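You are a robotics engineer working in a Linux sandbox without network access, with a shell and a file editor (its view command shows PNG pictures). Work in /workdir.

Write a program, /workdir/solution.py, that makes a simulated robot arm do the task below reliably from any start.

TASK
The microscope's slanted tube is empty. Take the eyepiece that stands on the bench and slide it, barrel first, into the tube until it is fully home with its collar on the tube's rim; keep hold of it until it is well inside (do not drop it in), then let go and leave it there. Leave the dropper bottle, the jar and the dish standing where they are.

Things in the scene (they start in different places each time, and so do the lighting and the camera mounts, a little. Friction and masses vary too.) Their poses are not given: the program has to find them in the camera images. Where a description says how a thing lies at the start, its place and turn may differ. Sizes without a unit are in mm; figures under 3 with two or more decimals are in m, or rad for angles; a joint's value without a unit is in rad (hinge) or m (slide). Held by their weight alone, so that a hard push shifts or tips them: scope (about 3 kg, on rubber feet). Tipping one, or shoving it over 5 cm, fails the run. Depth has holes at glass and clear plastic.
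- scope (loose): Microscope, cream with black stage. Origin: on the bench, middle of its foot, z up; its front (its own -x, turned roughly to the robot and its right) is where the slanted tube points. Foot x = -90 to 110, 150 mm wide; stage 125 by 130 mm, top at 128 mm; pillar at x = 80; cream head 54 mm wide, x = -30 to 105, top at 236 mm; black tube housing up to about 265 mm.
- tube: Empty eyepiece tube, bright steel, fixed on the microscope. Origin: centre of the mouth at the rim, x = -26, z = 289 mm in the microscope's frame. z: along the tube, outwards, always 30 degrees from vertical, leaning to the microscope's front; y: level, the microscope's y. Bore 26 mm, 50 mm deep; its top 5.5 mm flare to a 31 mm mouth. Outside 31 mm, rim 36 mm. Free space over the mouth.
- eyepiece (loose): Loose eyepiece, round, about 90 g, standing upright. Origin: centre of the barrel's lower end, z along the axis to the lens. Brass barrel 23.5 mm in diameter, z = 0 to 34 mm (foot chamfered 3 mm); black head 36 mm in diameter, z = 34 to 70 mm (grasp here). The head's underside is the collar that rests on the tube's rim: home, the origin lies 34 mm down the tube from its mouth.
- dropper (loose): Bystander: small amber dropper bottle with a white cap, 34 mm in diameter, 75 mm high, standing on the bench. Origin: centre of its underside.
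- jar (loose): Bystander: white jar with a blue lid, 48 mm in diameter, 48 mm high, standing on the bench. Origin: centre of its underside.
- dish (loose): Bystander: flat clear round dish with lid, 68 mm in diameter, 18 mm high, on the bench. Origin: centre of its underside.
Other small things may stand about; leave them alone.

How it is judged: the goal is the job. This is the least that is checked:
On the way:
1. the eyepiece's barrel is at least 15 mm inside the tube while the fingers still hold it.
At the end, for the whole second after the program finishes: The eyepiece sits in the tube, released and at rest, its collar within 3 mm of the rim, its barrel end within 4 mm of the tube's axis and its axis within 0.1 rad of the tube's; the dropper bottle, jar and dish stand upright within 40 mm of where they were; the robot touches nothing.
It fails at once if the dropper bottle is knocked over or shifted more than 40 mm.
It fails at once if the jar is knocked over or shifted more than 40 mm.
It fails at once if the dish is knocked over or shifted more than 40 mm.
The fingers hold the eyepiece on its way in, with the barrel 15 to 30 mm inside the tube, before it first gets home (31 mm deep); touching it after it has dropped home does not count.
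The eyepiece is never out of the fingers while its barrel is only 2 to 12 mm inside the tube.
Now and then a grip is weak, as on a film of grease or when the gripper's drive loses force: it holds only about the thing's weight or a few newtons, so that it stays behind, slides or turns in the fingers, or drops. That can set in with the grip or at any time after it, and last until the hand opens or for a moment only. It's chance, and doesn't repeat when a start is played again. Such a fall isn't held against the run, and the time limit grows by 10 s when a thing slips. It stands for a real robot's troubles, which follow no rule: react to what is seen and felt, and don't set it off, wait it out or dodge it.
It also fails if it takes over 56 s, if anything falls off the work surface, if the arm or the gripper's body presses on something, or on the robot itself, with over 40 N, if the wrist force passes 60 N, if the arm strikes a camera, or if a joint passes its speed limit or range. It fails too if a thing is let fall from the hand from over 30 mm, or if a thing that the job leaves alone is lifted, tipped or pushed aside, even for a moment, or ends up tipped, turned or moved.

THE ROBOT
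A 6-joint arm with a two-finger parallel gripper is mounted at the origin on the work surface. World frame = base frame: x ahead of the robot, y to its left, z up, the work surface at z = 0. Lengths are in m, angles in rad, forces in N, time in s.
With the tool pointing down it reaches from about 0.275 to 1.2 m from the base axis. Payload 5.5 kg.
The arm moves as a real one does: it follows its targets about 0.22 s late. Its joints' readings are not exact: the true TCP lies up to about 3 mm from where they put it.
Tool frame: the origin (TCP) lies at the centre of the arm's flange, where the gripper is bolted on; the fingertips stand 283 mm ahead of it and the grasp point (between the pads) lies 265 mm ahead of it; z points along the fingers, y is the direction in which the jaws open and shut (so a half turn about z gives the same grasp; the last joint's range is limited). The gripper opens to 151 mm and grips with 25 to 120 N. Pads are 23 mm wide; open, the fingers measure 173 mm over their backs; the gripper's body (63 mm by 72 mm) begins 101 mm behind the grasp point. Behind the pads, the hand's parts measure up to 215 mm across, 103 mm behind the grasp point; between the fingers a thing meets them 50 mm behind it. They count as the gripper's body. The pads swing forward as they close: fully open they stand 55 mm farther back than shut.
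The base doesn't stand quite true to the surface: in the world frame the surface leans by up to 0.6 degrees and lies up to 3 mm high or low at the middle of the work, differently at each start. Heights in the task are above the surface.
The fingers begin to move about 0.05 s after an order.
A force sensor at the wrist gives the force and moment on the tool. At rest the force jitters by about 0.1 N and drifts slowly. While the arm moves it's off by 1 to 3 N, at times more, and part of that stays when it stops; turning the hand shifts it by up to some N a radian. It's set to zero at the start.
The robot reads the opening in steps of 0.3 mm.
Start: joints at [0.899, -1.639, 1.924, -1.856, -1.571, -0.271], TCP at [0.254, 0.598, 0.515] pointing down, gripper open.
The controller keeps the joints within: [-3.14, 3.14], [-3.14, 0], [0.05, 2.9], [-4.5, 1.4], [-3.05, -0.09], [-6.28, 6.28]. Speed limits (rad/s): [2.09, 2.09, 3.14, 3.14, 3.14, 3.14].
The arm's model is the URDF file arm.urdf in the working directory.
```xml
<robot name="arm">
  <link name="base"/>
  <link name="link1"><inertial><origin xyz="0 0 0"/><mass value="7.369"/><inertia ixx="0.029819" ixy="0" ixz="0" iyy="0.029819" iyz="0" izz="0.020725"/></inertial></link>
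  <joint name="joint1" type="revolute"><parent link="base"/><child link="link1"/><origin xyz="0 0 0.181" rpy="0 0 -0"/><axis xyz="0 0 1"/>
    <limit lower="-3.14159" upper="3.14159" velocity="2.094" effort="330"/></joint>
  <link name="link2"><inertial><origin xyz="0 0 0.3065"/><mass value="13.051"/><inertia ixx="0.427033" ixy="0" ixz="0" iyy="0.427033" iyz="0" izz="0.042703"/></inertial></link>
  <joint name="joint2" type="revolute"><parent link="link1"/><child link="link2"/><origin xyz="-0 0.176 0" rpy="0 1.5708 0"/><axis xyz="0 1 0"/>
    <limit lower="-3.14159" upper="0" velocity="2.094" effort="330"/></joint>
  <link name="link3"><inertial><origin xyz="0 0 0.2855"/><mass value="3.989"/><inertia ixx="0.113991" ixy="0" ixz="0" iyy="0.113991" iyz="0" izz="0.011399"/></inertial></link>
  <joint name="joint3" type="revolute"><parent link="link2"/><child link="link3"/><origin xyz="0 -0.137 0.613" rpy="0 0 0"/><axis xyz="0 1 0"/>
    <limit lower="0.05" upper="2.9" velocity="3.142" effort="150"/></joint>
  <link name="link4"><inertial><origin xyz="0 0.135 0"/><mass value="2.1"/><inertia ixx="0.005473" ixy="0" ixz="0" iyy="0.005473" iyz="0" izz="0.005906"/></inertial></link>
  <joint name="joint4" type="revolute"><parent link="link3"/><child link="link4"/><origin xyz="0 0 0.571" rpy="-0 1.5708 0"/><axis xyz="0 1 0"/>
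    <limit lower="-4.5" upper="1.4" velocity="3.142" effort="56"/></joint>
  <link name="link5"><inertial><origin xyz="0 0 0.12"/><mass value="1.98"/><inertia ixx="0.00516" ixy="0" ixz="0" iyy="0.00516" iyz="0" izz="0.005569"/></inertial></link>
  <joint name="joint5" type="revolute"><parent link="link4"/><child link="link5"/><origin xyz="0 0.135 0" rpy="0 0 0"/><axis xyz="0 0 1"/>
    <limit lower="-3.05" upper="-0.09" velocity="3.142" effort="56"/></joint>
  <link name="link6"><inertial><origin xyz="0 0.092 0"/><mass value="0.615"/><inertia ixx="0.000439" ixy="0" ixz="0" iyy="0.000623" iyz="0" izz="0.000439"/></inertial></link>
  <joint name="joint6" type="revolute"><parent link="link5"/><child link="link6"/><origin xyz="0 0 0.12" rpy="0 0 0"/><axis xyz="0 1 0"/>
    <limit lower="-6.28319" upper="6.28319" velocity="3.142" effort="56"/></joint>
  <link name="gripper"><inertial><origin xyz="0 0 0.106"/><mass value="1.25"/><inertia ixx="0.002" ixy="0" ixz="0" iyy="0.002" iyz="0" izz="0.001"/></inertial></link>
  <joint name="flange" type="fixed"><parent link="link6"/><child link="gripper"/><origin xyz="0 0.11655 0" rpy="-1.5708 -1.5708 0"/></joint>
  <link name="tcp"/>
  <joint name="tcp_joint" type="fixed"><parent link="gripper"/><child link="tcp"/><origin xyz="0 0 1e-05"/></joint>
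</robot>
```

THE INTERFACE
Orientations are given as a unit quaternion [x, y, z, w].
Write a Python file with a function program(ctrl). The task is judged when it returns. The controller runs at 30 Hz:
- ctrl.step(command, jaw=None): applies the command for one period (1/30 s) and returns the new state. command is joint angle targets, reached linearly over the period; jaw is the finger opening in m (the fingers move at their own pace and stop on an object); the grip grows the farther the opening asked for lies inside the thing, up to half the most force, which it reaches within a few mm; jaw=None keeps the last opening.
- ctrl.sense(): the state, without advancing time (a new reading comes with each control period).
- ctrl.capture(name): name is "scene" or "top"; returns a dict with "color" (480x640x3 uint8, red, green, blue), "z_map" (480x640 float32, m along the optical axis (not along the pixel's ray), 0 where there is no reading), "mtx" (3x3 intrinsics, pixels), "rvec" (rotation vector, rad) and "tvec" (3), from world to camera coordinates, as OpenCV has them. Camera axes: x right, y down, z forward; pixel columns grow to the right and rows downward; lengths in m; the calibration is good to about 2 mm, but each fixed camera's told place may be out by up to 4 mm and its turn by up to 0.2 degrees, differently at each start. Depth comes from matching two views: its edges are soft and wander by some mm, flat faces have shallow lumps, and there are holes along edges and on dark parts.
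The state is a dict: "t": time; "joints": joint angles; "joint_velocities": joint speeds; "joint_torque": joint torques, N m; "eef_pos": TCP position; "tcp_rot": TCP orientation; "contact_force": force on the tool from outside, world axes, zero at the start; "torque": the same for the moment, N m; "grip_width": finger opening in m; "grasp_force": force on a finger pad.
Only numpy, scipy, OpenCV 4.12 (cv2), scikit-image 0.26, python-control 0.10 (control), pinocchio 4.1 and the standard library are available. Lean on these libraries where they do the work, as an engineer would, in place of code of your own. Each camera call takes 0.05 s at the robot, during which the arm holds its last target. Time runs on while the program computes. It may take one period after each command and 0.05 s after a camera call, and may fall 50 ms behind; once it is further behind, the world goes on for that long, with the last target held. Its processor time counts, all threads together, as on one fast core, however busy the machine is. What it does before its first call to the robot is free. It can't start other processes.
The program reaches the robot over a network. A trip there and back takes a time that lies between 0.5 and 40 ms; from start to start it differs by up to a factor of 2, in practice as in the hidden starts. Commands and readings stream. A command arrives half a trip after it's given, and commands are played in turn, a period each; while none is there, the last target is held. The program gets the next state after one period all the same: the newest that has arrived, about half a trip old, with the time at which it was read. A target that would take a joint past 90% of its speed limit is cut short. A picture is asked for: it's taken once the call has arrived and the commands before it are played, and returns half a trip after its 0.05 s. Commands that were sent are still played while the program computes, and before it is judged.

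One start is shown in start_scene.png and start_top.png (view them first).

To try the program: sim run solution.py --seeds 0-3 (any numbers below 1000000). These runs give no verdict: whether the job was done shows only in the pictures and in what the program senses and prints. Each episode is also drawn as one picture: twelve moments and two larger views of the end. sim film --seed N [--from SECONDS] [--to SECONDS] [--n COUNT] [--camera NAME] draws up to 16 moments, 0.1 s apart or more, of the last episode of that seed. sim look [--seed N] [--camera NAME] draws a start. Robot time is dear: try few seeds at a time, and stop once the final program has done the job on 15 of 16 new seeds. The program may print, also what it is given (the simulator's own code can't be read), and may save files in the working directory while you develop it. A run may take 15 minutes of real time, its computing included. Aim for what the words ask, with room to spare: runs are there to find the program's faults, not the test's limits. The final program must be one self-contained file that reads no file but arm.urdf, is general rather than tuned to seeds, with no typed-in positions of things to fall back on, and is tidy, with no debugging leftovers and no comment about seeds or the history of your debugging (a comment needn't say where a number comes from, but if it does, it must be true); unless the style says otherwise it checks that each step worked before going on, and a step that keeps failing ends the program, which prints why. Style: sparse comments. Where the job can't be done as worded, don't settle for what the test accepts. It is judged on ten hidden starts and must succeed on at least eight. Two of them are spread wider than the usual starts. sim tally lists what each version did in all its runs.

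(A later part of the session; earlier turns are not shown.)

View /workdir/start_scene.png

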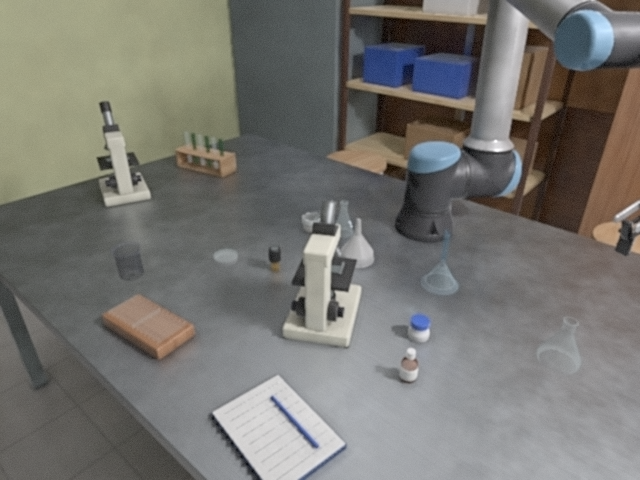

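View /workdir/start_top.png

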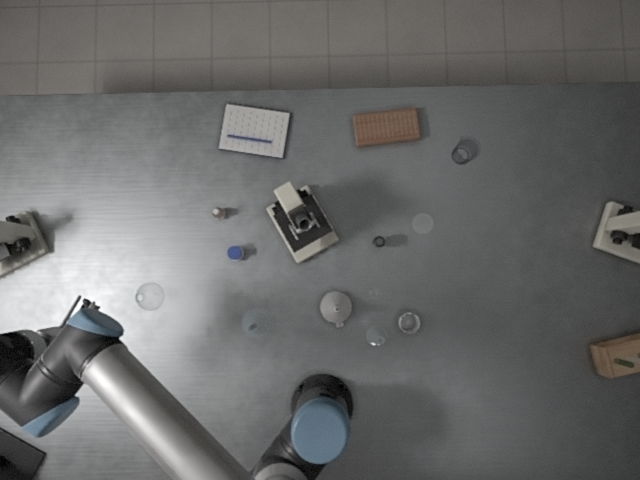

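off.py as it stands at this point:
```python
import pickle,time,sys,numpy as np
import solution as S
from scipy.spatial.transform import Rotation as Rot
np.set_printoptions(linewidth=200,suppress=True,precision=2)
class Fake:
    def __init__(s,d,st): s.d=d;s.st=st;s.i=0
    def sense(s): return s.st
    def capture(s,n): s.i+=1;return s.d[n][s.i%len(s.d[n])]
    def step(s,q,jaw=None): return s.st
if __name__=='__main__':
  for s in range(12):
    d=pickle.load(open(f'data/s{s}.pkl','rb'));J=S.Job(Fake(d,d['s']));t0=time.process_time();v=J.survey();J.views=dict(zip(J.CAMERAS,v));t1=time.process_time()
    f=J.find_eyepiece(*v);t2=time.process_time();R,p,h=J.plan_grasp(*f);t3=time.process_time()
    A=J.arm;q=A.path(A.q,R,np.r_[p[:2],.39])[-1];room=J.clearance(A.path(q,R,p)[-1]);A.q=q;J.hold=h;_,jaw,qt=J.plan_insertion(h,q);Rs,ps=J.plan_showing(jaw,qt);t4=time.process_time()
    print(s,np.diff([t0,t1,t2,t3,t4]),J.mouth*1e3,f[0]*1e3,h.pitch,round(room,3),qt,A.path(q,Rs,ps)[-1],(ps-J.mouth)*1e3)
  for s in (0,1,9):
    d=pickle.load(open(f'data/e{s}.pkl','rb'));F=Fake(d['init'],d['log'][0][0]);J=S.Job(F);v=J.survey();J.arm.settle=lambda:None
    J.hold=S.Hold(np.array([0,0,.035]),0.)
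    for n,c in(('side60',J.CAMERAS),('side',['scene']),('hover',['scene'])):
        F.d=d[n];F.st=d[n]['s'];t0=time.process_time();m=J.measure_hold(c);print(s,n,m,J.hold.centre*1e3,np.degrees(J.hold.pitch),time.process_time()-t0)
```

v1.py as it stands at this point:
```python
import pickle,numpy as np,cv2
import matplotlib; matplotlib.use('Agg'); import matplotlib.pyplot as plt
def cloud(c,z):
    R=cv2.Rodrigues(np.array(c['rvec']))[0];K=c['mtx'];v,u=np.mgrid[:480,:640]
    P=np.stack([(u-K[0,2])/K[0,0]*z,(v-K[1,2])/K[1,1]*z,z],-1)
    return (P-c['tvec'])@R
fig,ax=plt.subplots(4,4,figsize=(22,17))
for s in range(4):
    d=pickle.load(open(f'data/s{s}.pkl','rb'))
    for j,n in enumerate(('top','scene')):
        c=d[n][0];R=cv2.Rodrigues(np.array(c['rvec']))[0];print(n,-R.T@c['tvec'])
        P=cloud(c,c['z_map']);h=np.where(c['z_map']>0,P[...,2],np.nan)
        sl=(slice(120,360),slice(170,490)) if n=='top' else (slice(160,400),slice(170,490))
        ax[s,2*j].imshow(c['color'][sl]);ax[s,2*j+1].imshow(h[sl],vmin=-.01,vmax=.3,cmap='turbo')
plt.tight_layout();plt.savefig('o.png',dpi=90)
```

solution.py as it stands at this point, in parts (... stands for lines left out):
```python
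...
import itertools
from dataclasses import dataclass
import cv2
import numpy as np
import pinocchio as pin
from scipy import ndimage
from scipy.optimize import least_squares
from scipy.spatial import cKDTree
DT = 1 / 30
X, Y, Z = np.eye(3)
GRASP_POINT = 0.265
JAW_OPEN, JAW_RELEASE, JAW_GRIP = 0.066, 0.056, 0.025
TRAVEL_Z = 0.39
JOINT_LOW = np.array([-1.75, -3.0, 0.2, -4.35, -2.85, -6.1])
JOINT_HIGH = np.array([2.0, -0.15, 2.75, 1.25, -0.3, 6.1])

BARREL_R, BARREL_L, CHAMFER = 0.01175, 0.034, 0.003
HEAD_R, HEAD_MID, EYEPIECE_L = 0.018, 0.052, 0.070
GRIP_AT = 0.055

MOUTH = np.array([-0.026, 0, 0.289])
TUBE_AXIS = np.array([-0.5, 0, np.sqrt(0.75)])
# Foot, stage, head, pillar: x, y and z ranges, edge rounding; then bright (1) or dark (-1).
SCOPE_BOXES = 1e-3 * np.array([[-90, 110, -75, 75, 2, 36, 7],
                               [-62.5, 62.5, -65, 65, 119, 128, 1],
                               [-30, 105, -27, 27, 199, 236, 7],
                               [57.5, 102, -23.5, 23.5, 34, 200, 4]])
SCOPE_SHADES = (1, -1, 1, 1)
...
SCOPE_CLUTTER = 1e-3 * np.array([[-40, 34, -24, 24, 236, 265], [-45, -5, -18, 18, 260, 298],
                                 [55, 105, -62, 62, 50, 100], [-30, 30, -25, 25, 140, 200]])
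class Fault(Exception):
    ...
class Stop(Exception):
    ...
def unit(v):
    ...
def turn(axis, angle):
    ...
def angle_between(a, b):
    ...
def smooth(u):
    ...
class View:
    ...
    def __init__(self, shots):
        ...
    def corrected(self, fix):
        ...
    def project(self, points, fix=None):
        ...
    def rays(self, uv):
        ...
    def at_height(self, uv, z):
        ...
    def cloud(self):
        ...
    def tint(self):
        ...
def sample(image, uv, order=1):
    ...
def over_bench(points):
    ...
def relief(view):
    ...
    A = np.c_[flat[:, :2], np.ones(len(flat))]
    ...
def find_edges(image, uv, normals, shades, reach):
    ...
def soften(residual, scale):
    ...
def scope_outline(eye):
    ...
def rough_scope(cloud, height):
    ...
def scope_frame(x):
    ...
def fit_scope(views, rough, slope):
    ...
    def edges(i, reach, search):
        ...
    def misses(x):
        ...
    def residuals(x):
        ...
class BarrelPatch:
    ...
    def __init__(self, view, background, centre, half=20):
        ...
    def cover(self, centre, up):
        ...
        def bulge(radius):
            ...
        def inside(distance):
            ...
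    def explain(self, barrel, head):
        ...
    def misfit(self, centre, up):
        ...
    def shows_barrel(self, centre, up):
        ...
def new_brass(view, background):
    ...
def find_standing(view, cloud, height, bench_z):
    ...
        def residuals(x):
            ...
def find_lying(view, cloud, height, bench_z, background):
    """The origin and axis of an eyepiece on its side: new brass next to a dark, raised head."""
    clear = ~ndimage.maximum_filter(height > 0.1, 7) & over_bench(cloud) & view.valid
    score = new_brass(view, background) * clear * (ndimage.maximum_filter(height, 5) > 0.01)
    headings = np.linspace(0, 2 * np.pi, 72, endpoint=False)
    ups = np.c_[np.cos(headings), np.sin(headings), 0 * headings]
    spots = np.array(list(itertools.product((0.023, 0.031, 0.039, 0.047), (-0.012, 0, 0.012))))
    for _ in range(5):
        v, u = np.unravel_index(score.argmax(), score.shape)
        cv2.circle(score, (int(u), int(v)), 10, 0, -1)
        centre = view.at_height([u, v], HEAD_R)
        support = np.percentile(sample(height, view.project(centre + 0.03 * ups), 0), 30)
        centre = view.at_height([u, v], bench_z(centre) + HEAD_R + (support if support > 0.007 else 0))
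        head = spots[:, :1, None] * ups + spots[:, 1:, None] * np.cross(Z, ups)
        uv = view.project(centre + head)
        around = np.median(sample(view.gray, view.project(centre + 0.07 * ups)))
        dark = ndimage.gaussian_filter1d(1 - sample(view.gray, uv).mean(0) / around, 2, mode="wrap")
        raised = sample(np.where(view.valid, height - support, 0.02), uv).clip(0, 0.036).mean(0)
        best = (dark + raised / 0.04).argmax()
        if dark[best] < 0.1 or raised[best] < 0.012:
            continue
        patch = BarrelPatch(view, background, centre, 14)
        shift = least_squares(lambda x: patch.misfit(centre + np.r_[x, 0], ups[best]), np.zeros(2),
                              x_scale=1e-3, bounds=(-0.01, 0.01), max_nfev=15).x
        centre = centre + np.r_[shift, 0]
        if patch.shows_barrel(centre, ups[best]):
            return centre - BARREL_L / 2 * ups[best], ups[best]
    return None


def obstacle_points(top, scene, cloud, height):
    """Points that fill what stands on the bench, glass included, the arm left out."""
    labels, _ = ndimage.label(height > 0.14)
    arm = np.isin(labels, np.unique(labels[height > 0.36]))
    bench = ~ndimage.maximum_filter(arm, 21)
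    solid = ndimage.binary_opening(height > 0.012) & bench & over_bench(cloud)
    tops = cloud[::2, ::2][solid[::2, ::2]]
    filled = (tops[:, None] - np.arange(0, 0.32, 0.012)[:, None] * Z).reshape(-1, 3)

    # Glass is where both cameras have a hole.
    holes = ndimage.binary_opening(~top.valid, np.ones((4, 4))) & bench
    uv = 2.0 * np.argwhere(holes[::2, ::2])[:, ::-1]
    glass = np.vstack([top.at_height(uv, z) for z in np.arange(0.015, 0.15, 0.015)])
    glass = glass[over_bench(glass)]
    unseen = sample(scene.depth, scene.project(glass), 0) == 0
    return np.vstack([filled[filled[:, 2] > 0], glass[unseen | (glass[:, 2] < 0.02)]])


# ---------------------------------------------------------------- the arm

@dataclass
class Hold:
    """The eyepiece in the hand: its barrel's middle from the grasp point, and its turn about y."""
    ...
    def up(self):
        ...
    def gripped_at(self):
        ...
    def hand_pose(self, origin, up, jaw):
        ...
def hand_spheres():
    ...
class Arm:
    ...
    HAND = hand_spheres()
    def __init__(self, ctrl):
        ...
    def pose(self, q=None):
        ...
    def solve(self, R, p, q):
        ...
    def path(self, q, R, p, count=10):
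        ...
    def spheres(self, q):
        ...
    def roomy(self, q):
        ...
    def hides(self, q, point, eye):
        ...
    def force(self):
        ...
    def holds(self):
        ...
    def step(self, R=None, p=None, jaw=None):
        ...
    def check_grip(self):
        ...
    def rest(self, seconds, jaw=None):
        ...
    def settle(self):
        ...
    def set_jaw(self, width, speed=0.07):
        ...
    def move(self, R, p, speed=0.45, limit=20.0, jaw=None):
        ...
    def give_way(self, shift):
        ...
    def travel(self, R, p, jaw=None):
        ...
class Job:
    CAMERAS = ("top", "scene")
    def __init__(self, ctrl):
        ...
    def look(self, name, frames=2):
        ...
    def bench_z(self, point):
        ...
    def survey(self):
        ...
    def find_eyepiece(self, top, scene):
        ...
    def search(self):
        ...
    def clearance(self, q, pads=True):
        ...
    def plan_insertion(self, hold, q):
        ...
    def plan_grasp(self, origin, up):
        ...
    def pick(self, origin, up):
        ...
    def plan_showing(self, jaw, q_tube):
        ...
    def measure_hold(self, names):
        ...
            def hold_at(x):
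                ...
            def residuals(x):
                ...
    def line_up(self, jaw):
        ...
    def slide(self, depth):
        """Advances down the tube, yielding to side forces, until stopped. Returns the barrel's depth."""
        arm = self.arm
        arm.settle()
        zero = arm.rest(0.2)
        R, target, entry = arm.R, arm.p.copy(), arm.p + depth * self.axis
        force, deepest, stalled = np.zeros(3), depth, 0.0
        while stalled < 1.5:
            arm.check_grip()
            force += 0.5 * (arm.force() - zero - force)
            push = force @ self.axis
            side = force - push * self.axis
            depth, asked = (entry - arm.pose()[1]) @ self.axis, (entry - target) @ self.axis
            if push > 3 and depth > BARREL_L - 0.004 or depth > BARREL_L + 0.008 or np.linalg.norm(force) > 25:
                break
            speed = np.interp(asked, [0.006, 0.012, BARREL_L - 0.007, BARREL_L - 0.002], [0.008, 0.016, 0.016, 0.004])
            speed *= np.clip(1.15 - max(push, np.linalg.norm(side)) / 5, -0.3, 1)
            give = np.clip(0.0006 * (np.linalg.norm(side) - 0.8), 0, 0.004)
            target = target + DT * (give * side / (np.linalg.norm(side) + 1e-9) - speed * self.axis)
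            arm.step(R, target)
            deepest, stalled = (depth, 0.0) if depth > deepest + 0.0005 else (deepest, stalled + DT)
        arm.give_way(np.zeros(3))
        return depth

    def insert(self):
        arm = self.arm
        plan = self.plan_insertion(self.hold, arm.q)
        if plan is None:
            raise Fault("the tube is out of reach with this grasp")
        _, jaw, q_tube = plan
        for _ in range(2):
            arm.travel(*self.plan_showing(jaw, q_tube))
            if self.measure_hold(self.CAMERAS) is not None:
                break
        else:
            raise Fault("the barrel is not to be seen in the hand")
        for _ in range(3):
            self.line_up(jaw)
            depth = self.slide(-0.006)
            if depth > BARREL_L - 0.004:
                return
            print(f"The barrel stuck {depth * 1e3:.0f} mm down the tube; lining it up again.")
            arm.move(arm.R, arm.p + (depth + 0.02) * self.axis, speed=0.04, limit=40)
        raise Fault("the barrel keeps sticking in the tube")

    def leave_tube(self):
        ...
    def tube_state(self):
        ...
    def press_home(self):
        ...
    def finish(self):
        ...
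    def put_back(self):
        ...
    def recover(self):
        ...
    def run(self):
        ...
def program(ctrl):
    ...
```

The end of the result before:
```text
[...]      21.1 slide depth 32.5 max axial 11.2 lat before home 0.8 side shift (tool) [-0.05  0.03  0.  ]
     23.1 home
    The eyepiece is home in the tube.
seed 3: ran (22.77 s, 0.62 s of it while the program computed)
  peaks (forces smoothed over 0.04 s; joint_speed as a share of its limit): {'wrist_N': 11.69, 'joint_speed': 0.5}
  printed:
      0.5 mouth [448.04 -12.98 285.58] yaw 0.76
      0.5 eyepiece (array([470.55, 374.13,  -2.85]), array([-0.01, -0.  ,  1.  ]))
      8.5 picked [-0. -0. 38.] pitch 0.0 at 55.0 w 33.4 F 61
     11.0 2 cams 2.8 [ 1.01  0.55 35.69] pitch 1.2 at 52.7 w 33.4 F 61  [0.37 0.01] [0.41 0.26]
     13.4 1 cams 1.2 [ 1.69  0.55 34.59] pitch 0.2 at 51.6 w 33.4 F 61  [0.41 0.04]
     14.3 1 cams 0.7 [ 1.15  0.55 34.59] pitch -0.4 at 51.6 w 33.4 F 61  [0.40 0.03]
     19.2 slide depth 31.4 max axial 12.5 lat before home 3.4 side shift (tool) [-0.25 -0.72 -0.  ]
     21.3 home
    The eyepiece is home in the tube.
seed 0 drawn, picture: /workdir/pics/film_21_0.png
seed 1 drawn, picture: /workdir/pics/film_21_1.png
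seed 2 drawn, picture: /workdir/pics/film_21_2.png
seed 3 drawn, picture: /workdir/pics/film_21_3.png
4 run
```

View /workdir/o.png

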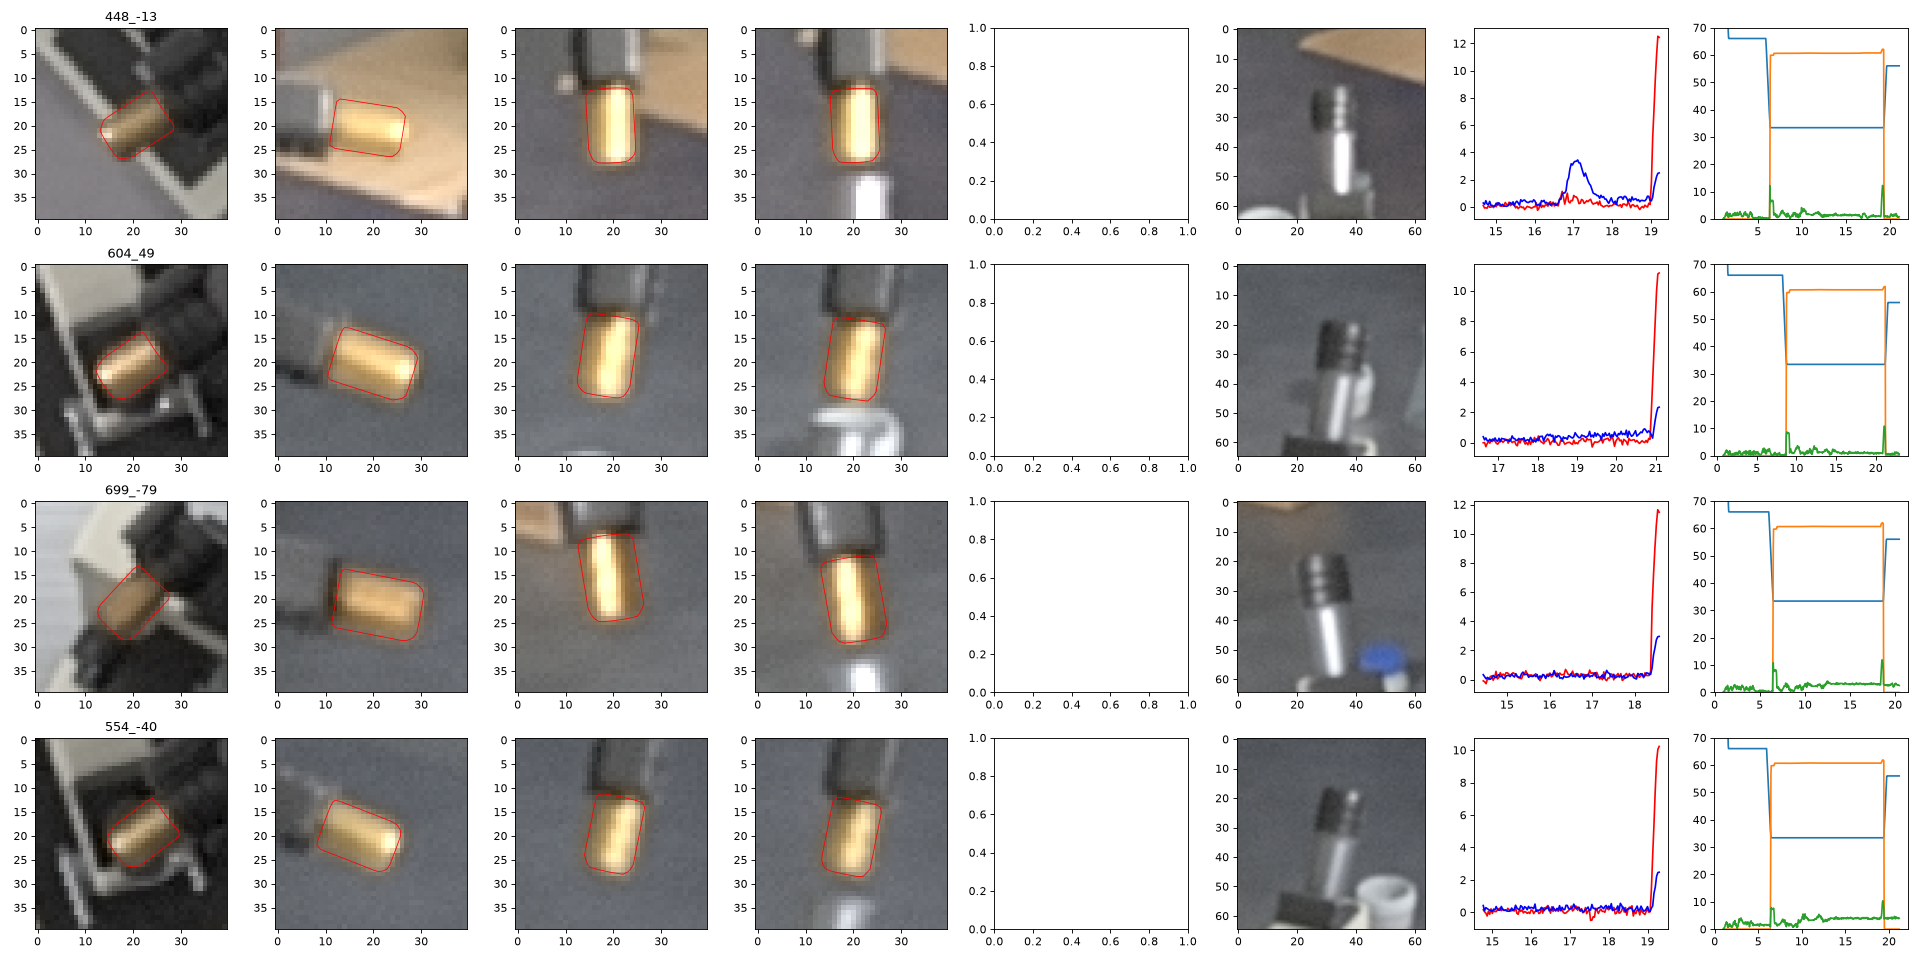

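```bash
cd /workdir; cat > v10.py <<'E'
from off import *
import cv2,glob
import matplotlib; matplotlib.use('Agg'); import matplotlib.pyplot as plt
fig,ax=plt.subplots(4,7,figsize=(24,15));ax=ax.ravel();T=[];C=[]
for s in range(12):
    d=pickle.load(open(f'data/s{s}.pkl','rb'));J=S.Job(Fake(d,d['s']));t,sc=J.survey()
    y=S.unit(np.cross(J.axis,[0,0,1.]));x=np.cross(y,J.axis);b,a=np.mgrid[-.03:.0301:.0005,-.03:.0301:.0005]
    T.append(S.sample(t.gray,t.project(J.mouth+a[...,None]*x+b[...,None]*y),3));T[-1]/=T[-1].mean()
    l=S.unit(np.cross(J.axis,sc.eye-J.mouth));C.append(S.sample(sc.gray,sc.project(J.mouth+a[...,None]*l+b[...,None]*J.axis),3))
    print(s,S.unit(sc.eye-J.mouth)@J.axis*18)
    ax[s].imshow(T[-1],extent=(-30,30,-30,30),origin='lower',cmap='gray');ax[14+s].imshow(C[-1],extent=(-30,30,-30,30),origin='lower',cmap='gray')
ax[12].imshow(np.median(T,0),extent=(-30,30,-30,30),origin='lower',cmap='gray');ax[26].imshow(np.median(C,0),extent=(-30,30,-30,30),origin='lower',cmap='gray')
for a in ax[:13]:
    for r in(15.5,18):a.add_patch(plt.Circle((0,0),r,fill=False,color='r',lw=.6))
for a in ax[14:27]:a.plot([-15.5,-15.5,-18,18,15.5,15.5],[-30,0,0,0,0,-30],'r',lw=.6)
plt.tight_layout();plt.savefig('o.png',dpi=80)
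E
python v10.py
```

View /workdir/o.png

```text
0 -0.660896961600292
1 -1.238782273246926
2 -0.48623862779985283
3 -1.9649726239003824
4 -1.0337012711022218
5 -1.0768880534500582
6 -0.8085753709735682
7 -1.0094649570248864
8 -1.349379462646257
9 -2.0592439287733546
10 -1.499653685364741
11 -1.457945456615843
```

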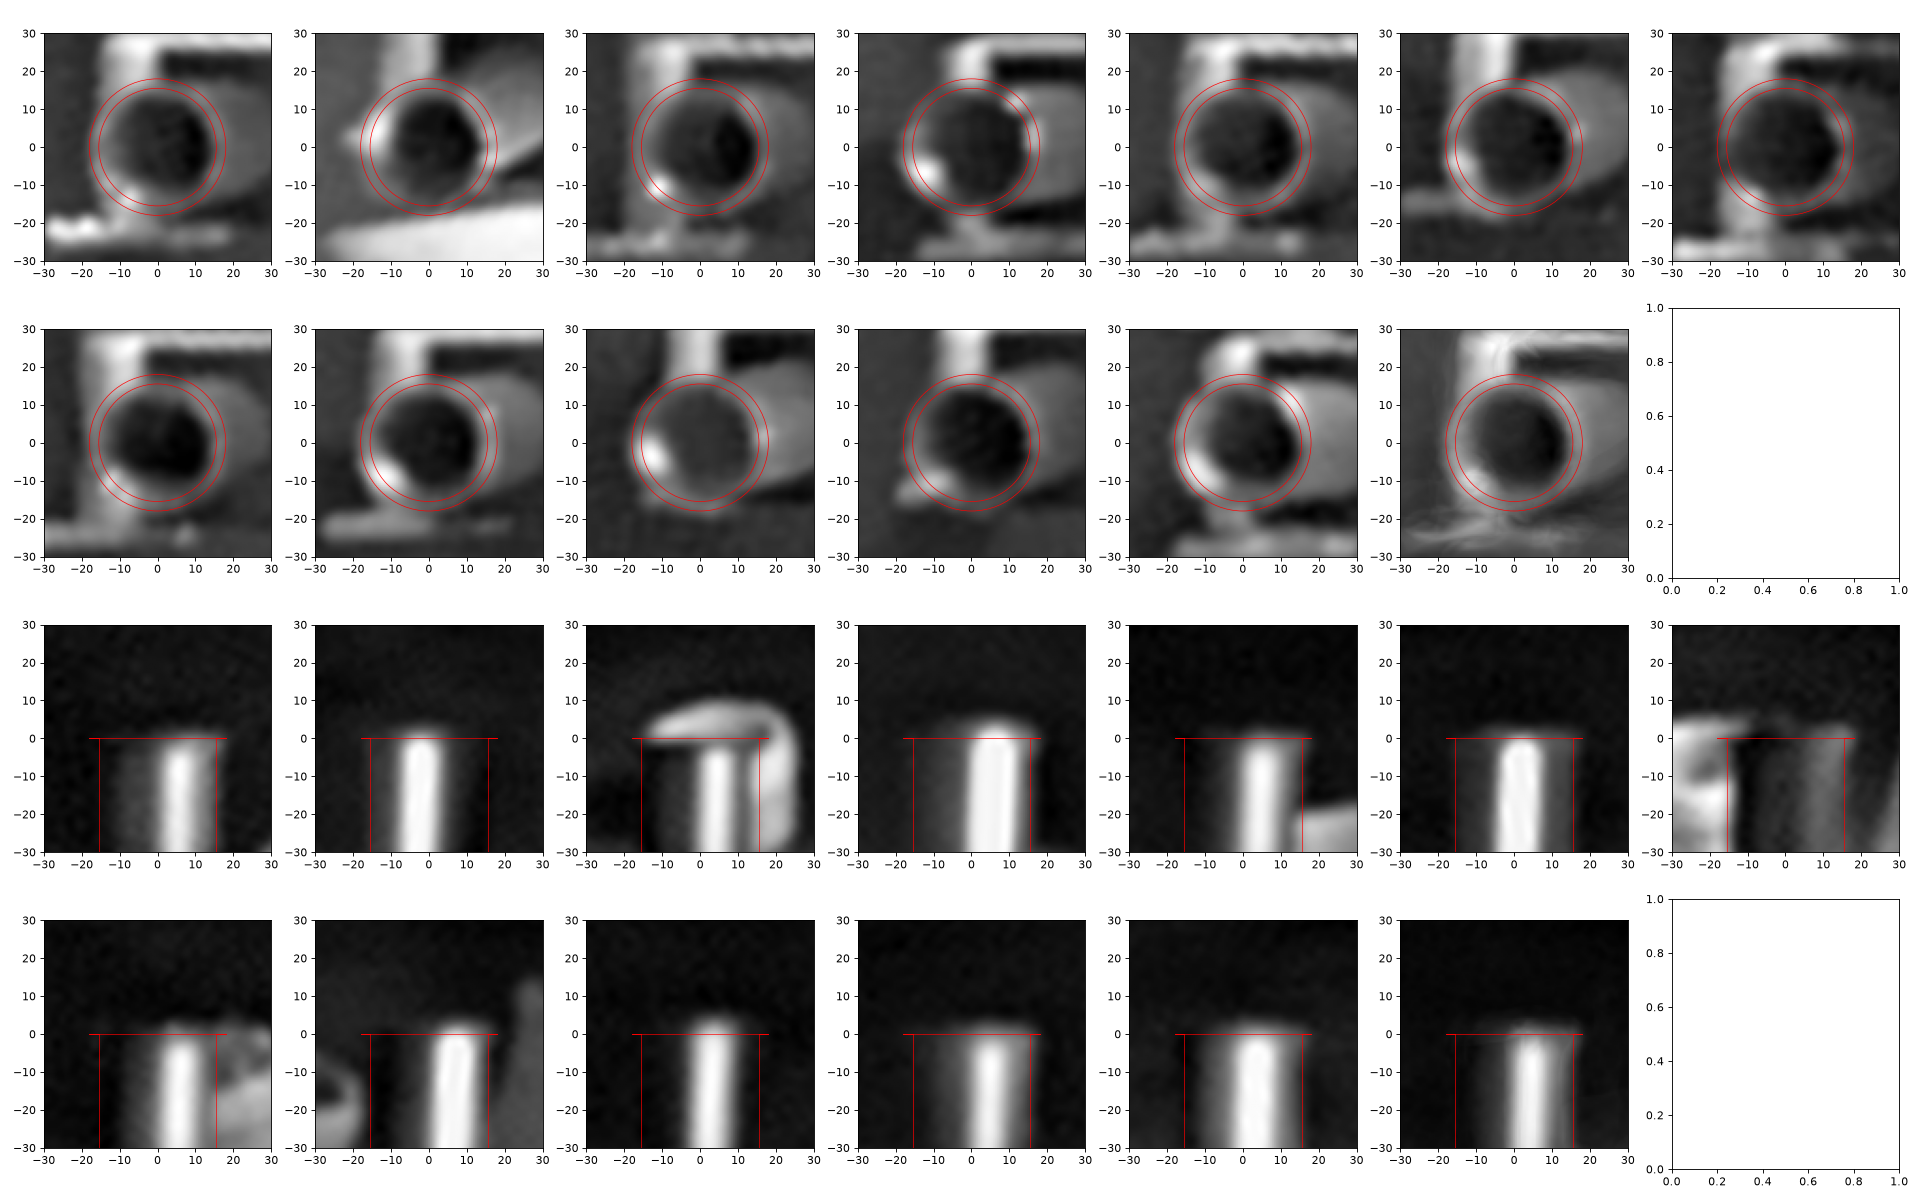

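```bash
cd /workdir; python - <<'E'
t=open('solution.py').read()
t=t.replace("GRIP_AT = 0.055\n","GRIP_AT = 0.056\nNEARLY_HOME = 0.026\n")
t=t.replace("push > 3 and depth > BARREL_L - 0.004 or depth > BARREL_L + 0.008","push > 3 and depth > NEARLY_HOME or depth > BARREL_L + 0.006")
t=t.replace("[0.006, 0.012, BARREL_L - 0.007, BARREL_L - 0.002]","[0.004, 0.01, 0.025, 0.03]")
t=t.replace("if depth > BARREL_L - 0.004:","if depth > NEARLY_HOME:")
open('solution.py','w').write(t)
E
cat > inj_drop.py <<'E'
_I={}
def _p(s,a,r): _I.setdefault('t',len(_LOG['steps']))
_wrap('pick',_p)
def INJECT(s):
    if 't' in _I and 5<len(_LOG['steps'])-_I['t']<16: return .04
E
cat solution.py dev_tail.py inj_drop.py > dev.py; sim run dev.py --seeds 4-6
```

```text
seed 4: ran (20.44 s, 0.6 s of it while the program computed)
  peaks (forces smoothed over 0.04 s; joint_speed as a share of its limit): {'wrist_N': 8.81, 'joint_speed': 0.57}
  printed:
      0.4 mouth [563.35  -0.66 289.19] yaw 0.37
      0.4 eyepiece (array([ 453.63, -166.06,    0.44]), array([ 0., -0.,  1.]))
     10.3 picked [ 0. -0. 39.] pitch 0.0 at 56.0 w 33.4 F 61
    At 12.3 s: the eyepiece slipped out of the fingers.
     18.3 eyepiece (array([ 460.85, -119.51,   18.45]), array([0.34, 0.94, 0.  ]))
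     18.9 eyepiece (array([ 460.88, -119.41,   18.45]), array([0.34, 0.94, 0.  ]))
    Stopped: there is no grasp that is clear of the things around and reaches the tube.
seed 5: ran (20.2 s, 0.9 s of it while the program computed)
  peaks (forces smoothed over 0.04 s; joint_speed as a share of its limit): {'wrist_N': 6.38, 'joint_speed': 0.55}
  printed:
      0.4 mouth [604.27 -50.25 287.52] yaw 0.54
      0.4 eyepiece (array([ 677.04, -232.49,   -3.08]), array([-0.  , -0.01,  1.  ]))
     10.4 picked [-0.  0. 39.] pitch 0.0 at 56.0 w 33.1 F 61
    At 11.8 s: the eyepiece slipped out of the fingers.
     18.0 eyepiece (array([ 669.05, -180.35,   15.53]), array([-0.17,  0.98,  0.  ]))
     18.6 eyepiece (array([ 670.15, -179.75,   15.53]), array([-0.26,  0.97,  0.  ]))
    Stopped: there is no grasp that is clear of the things around and reaches the tube.
seed 6: ran (21.0 s, 0.45 s of it while the program computed)
  peaks (forces smoothed over 0.04 s; joint_speed as a share of its limit): {'wrist_N': 9.13, 'joint_speed': 0.57}
  printed:
      0.5 mouth [575.49  57.7  287.19] yaw 0.61
      0.5 eyepiece (array([ 428.01, -290.46,   -2.01]), array([ 0.01, -0.  ,  1.  ]))
     11.1 picked [ 0. -0. 39.] pitch 0.0 at 56.0 w 33.4 F 61
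    At 12.8 s: the eyepiece slipped out of the fingers.
     18.9 eyepiece (array([ 457.09, -251.91,   15.89]), array([0.77, 0.64, 0.  ]))
     19.5 eyepiece (array([ 457.03, -251.93,   15.89]), array([0.77, 0.64, 0.  ]))
    Stopped: there is no grasp that is clear of the things around and reaches the tube.
seed 4 drawn, picture: /workdir/pics/film_24_4.png
seed 5 drawn, picture: /workdir/pics/film_24_5.png
seed 6 drawn, picture: /workdir/pics/film_24_6.png
3 run
```

View /workdir/pics/film_24_4.png

```bash
cd /workdir; cat > v11.py <<'E'
from off import *
import cv2,glob,os
import matplotlib; matplotlib.use('Agg'); import matplotlib.pyplot as plt
fig,ax=plt.subplots(3,3,figsize=(18,18))
for r,(s,k) in enumerate(((4,'563_-1'),(5,'604_-50'),(6,'575_58'))):
    d=pickle.load(open(f'data/s{s}.pkl','rb'));L=pickle.load(open(f'data/run_{k}.pkl','rb'));os.system(f'cp data/run_{k}.pkl data/lying{s}.pkl');F=Fake(d,d['s']);J=S.Job(F);v=J.survey()
    F.d={'top':[L['end_top']],'scene':[L['end_scene']]};t,sc=J.look('top'),J.look('scene');o,up=J.find_eyepiece(t,sc);print(o*1e3,up)
    for a,v in zip(ax[r],(t,sc)):
        u=v.project(o+np.array([0,.034,.07])[:,None]*up);a.imshow(np.clip(v.rgb/200,0,1));a.plot(*u.T,'r+');a.set_xlim(u[1,0]-25,u[1,0]+25);a.set_ylim(u[1,1]+25,u[1,1]-25)
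    P=J.obstacles.data;ax[r,2].scatter(-P[::-1,1],P[::-1,0],c=P[::-1,2],s=4);ax[r,2].plot(-o[1],o[0],'r*');ax[r,2].axis('equal')
plt.tight_layout();plt.savefig('o.png',dpi=80)
E
python v11.py
```

View /workdir/o.png

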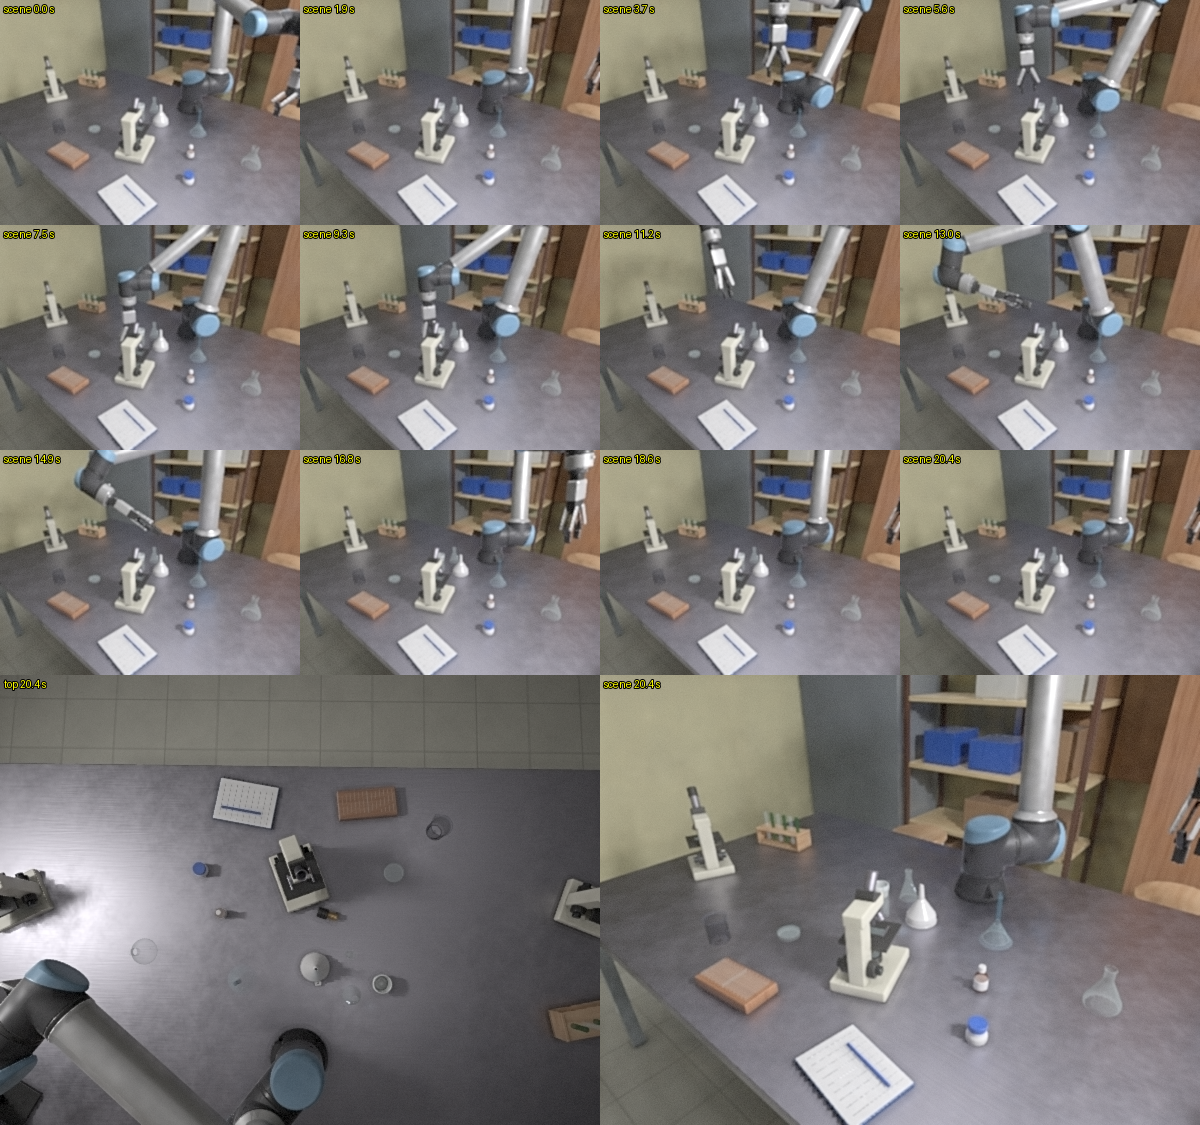

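```text
[ 460.85 -119.6    18.4 ] [0.34 0.94 0.  ]
[ 670.26 -179.62   15.5 ] [-0.26  0.97  0.  ]
[ 456.39 -250.91   15.84] [0.82 0.57 0.  ]
```

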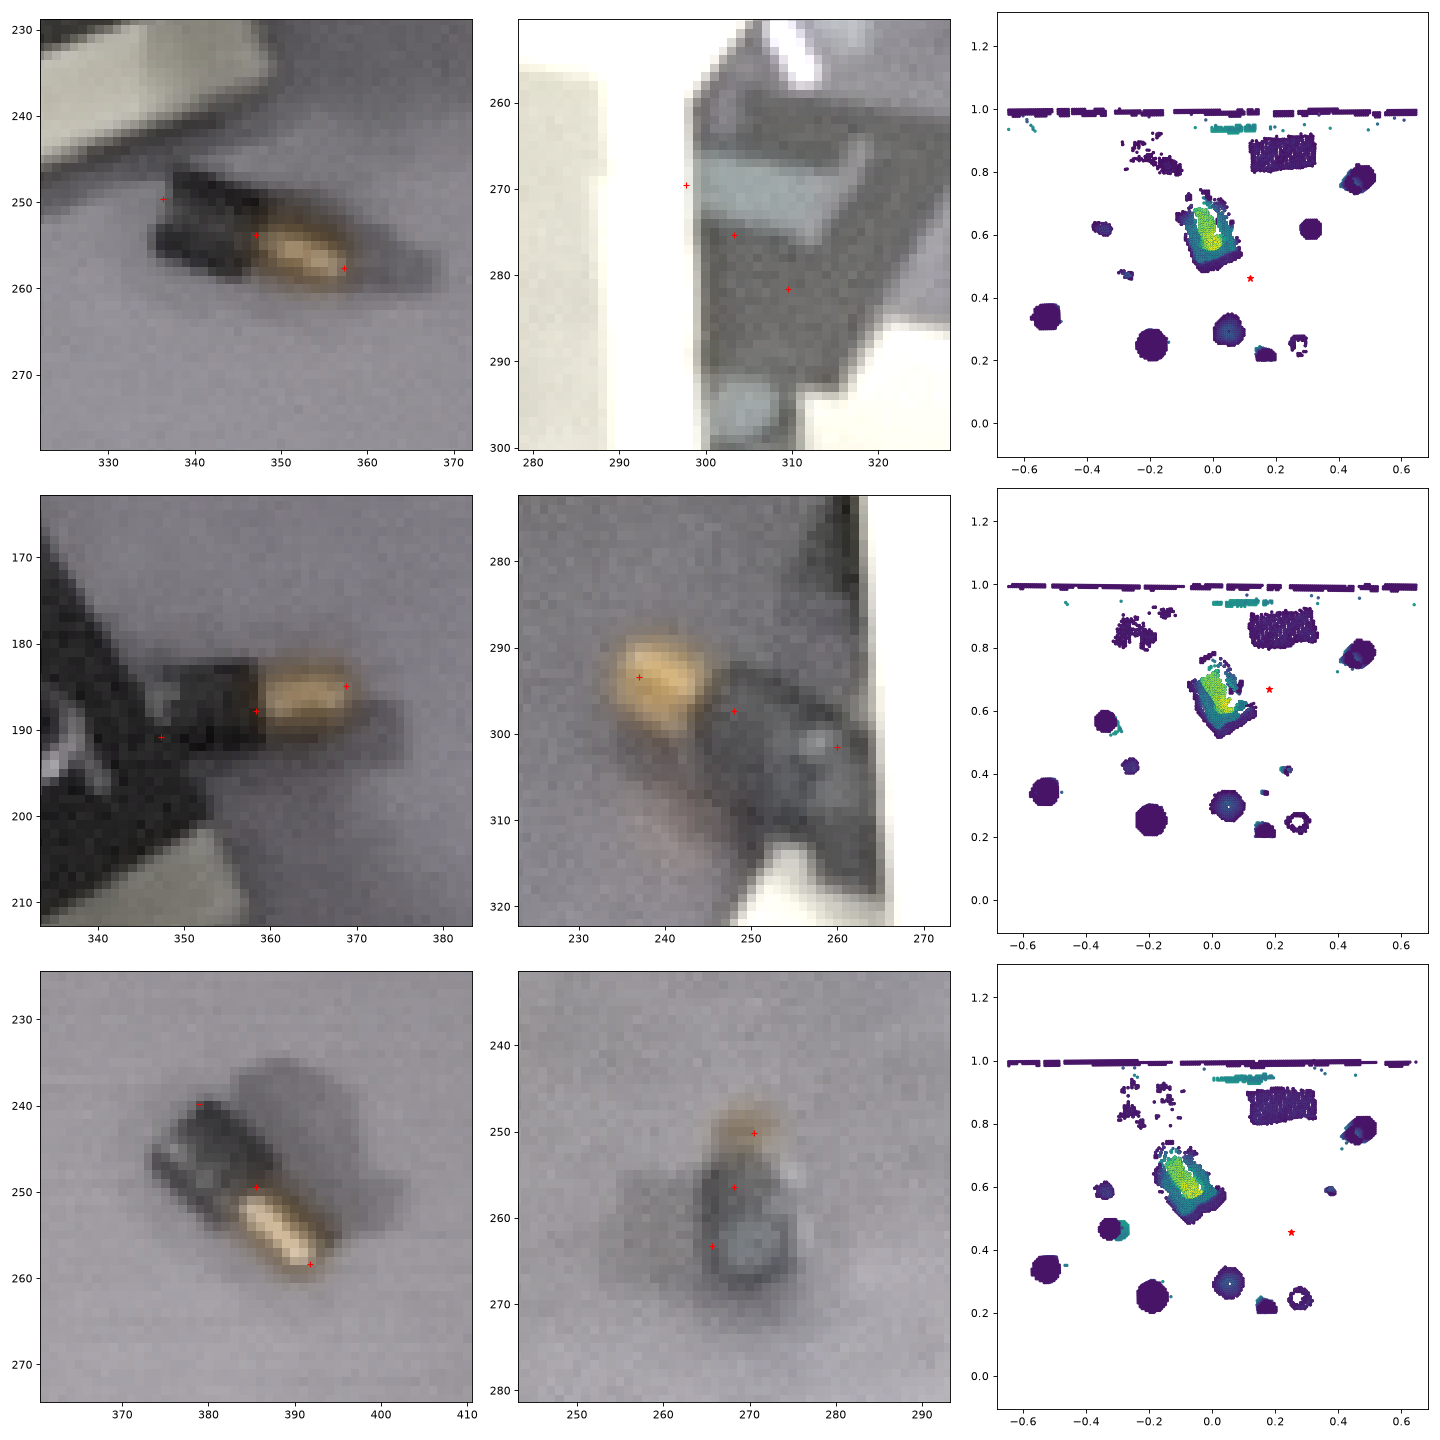

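```bash
cd /workdir; python - <<'E'
t=open('solution.py').read()
a=t.index("        patch = BarrelPatch(view, background, centre, 14)");b=t.index("def obstacle_points")
t=t[:a]+'''        patch = BarrelPatch(view, background, centre, 14)
        centre, up = fit_lying(view, patch, centre, headings[best])
        if patch.shows_barrel(centre, up):
            return centre - BARREL_L / 2 * up, up
    return None


def fit_lying(view, patch, centre, heading):
    """Refines a lying eyepiece's barrel middle and axis on the brass and the head's flanks."""
    along, side = np.array(list(itertools.product(np.arange(0.021, 0.05, 0.003), (-1, 1)))).T

    def place(x):
        up = turn(Z, heading + x[2]) @ X
        middle, outward = centre + np.r_[x[:2], 0], side[:, None] * unit(np.cross(view.eye - centre, up))
        return middle, up, middle + along[:, None] * up + HEAD_R * outward, outward

    def residuals(x):
        middle, up, flanks, _ = place(x)
        miss = ((view.project(flanks) - edges) * normals).sum(1)
        return np.r_[patch.misfit(middle, up), soften(miss, 0.5) * weights, x / [0.01, 0.01, 0.5]]

    x = np.zeros(3)
    for reach in (4, 2.5, 1.5):
        _, _, flanks, outward = place(x)
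        uv = view.project(flanks)
        normals = unit(view.project(flanks + 1e-3 * outward) - uv)
        edges, weights = find_edges(view.gray, uv, normals, -np.ones(len(uv)), reach)
        x = least_squares(residuals, x, x_scale=[1e-3, 1e-3, 0.05], max_nfev=8, ftol=1e-3).x
    return place(x)[:2]


'''+t[b:]
open('solution.py','w').write(t)
E
sed -i "s|L=pickle.load(open(f'data/run_{k}.pkl','rb'));os.system(f'cp data/run_{k}.pkl data/lying{s}.pkl')|L=pickle.load(open(f'data/lying{s}.pkl','rb'))|" v11.py
cat >> v11.py <<'E'
for s in (4,5,6):
    d=pickle.load(open(f'data/s{s}.pkl','rb'));L=pickle.load(open(f'data/lying{s}.pkl','rb'));F=Fake(d,d['s']);J=S.Job(F);v=J.survey();A=J.arm
    F.d={'top':[L['end_top']],'scene':[L['end_scene']]};o,up=J.find_eyepiece(J.look('top'),J.look('scene'))
    for sign in(1,-1):
      for pitch in(.9,1.15,1.4,1.57,1.75,-1.15):
        h=S.Hold(np.zeros(3),-sign*pitch);R=h.hand_pose(o,up,sign*np.cross(S.Z,up))[0];p=o+.056*up+[0,0,.007];h.centre=(o+.017*up-p)@R
        ov=A.path(A.q,R,np.r_[p[:2],.39]);dn=None if ov is None else A.path(ov[-1],R,p)
        print(s,sign,pitch,R[:,2],None if dn is None else (A.roomy(dn[-1]),round(J.clearance(dn[-1]),3),J.plan_insertion(h,ov[-1])))
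E
python v11.py
```

View /workdir/o.png

```text
[ 461.84 -119.92   18.4 ] [0.28 0.96 0.  ]
[ 668.45 -180.39   15.5 ] [-0.13  0.99  0.  ]
[ 458.78 -253.4    15.84] [0.67 0.74 0.  ]
4 1 0.9 [-0.18 -0.6   0.78] None
4 1 1.15 [-0.12 -0.39  0.91] None
4 1 1.4 [-0.05 -0.16  0.99] None
4 1 1.57 [-0. -0.  1.] None
4 1 1.75 [0.05 0.17 0.98] None
4 1 -1.15 [-0.12 -0.39 -0.91] (np.True_, np.float64(-0.011), (np.float64(4.8761652081573), array([-0.63, -0.62, -0.47]), array([-0.69, -1.43,  1.62, -0.77, -1.21, -0.34])))
4 -1 0.9 [-0.18 -0.6   0.78] (np.True_, np.float64(-0.32), (np.float64(5.4667470674707985), array([-0.63, -0.62, -0.47]), array([-0.73, -1.62,  1.75, -0.96, -1.16, -0.27])))
4 -1 1.15 [-0.12 -0.39  0.91] None
4 -1 1.4 [-0.05 -0.16  0.99] None
4 -1 1.57 [-0. -0.  1.] None
4 -1 1.75 [0.05 0.17 0.98] None
4 -1 -1.15 [-0.12 -0.39 -0.91] (np.True_, np.float64(-0.011), (np.float64(4.876143039920883), array([0.63, 0.62, 0.47]), array([-0.69, -1.43,  1.62, -0.77, -1.21, -3.49])))
5 1 0.9 [ 0.08 -0.62  0.78] None
5 1 1.15 [ 0.05 -0.4   0.91] None
5 1 1.4 [ 0.02 -0.17  0.99] None
5 1 1.57 [ 0. -0.  1.] None
5 1 1.75 [-0.02  0.18  0.98] None
5 1 -1.15 [ 0.05 -0.4  -0.91] (np.True_, np.float64(-0.046), (np.float64(4.6920525301562686), array([-0.59, -0.64, -0.49]), array([-0.69, -1.26,  1.45, -0.69, -1.25, -0.41])))
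5 -1 0.9 [ 0.08 -0.62  0.78] None
5 -1 1.15 [ 0.05 -0.4   0.91] None
5 -1 1.4 [ 0.02 -0.17  0.99] None
5 -1 1.57 [ 0. -0.  1.] None
5 -1 1.75 [-0.02  0.18  0.98] None
5 -1 -1.15 [ 0.05 -0.4  -0.91] (np.True_, np.float64(-0.046), (np.float64(4.692035212172835), array([0.59, 0.64, 0.49]), array([-0.69, -1.26,  1.45, -0.69, -1.25, -3.55])))
6 1 0.9 [-0.42 -0.46  0.78] (np.True_, np.float64(-0.323), (np.float64(4.727375965564586), array([0.66, 0.57, 0.5 ]), array([-0.66, -1.55,  1.73, -0.89, -1.09, -3.41])))
6 1 1.15 [-0.27 -0.3   0.91] None
6 1 1.4 [-0.11 -0.13  0.99] None
6 1 1.57 [-0. -0.  1.] None
6 1 1.75 [0.12 0.13 0.98] None
6 1 -1.15 [-0.27 -0.3  -0.91] (np.True_, np.float64(0.047), (np.float64(6.215694466864163), array([0.66, 0.57, 0.5 ]), array([ 0.3 , -1.88,  2.59, -3.32, -2.47, -2.17])))
6 -1 0.9 [-0.42 -0.46  0.78] (np.True_, np.float64(-0.323), (np.float64(4.727368949683319), array([-0.66, -0.57, -0.5 ]), array([-0.66, -1.55,  1.73, -0.89, -1.09, -0.27])))
6 -1 1.15 [-0.27 -0.3   0.91] None
6 -1 1.4 [-0.11 -0.13  0.99] None
6 -1 1.57 [-0. -0.  1.] None
6 -1 1.75 [0.12 0.13 0.98] None
6 -1 -1.15 [-0.27 -0.3  -0.91] (np.True_, np.float64(0.047), (np.float64(4.637824266396696), array([0.66, 0.57, 0.5 ]), array([-0.63, -1.36,  1.61, -0.7 , -1.14, -3.51])))
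```

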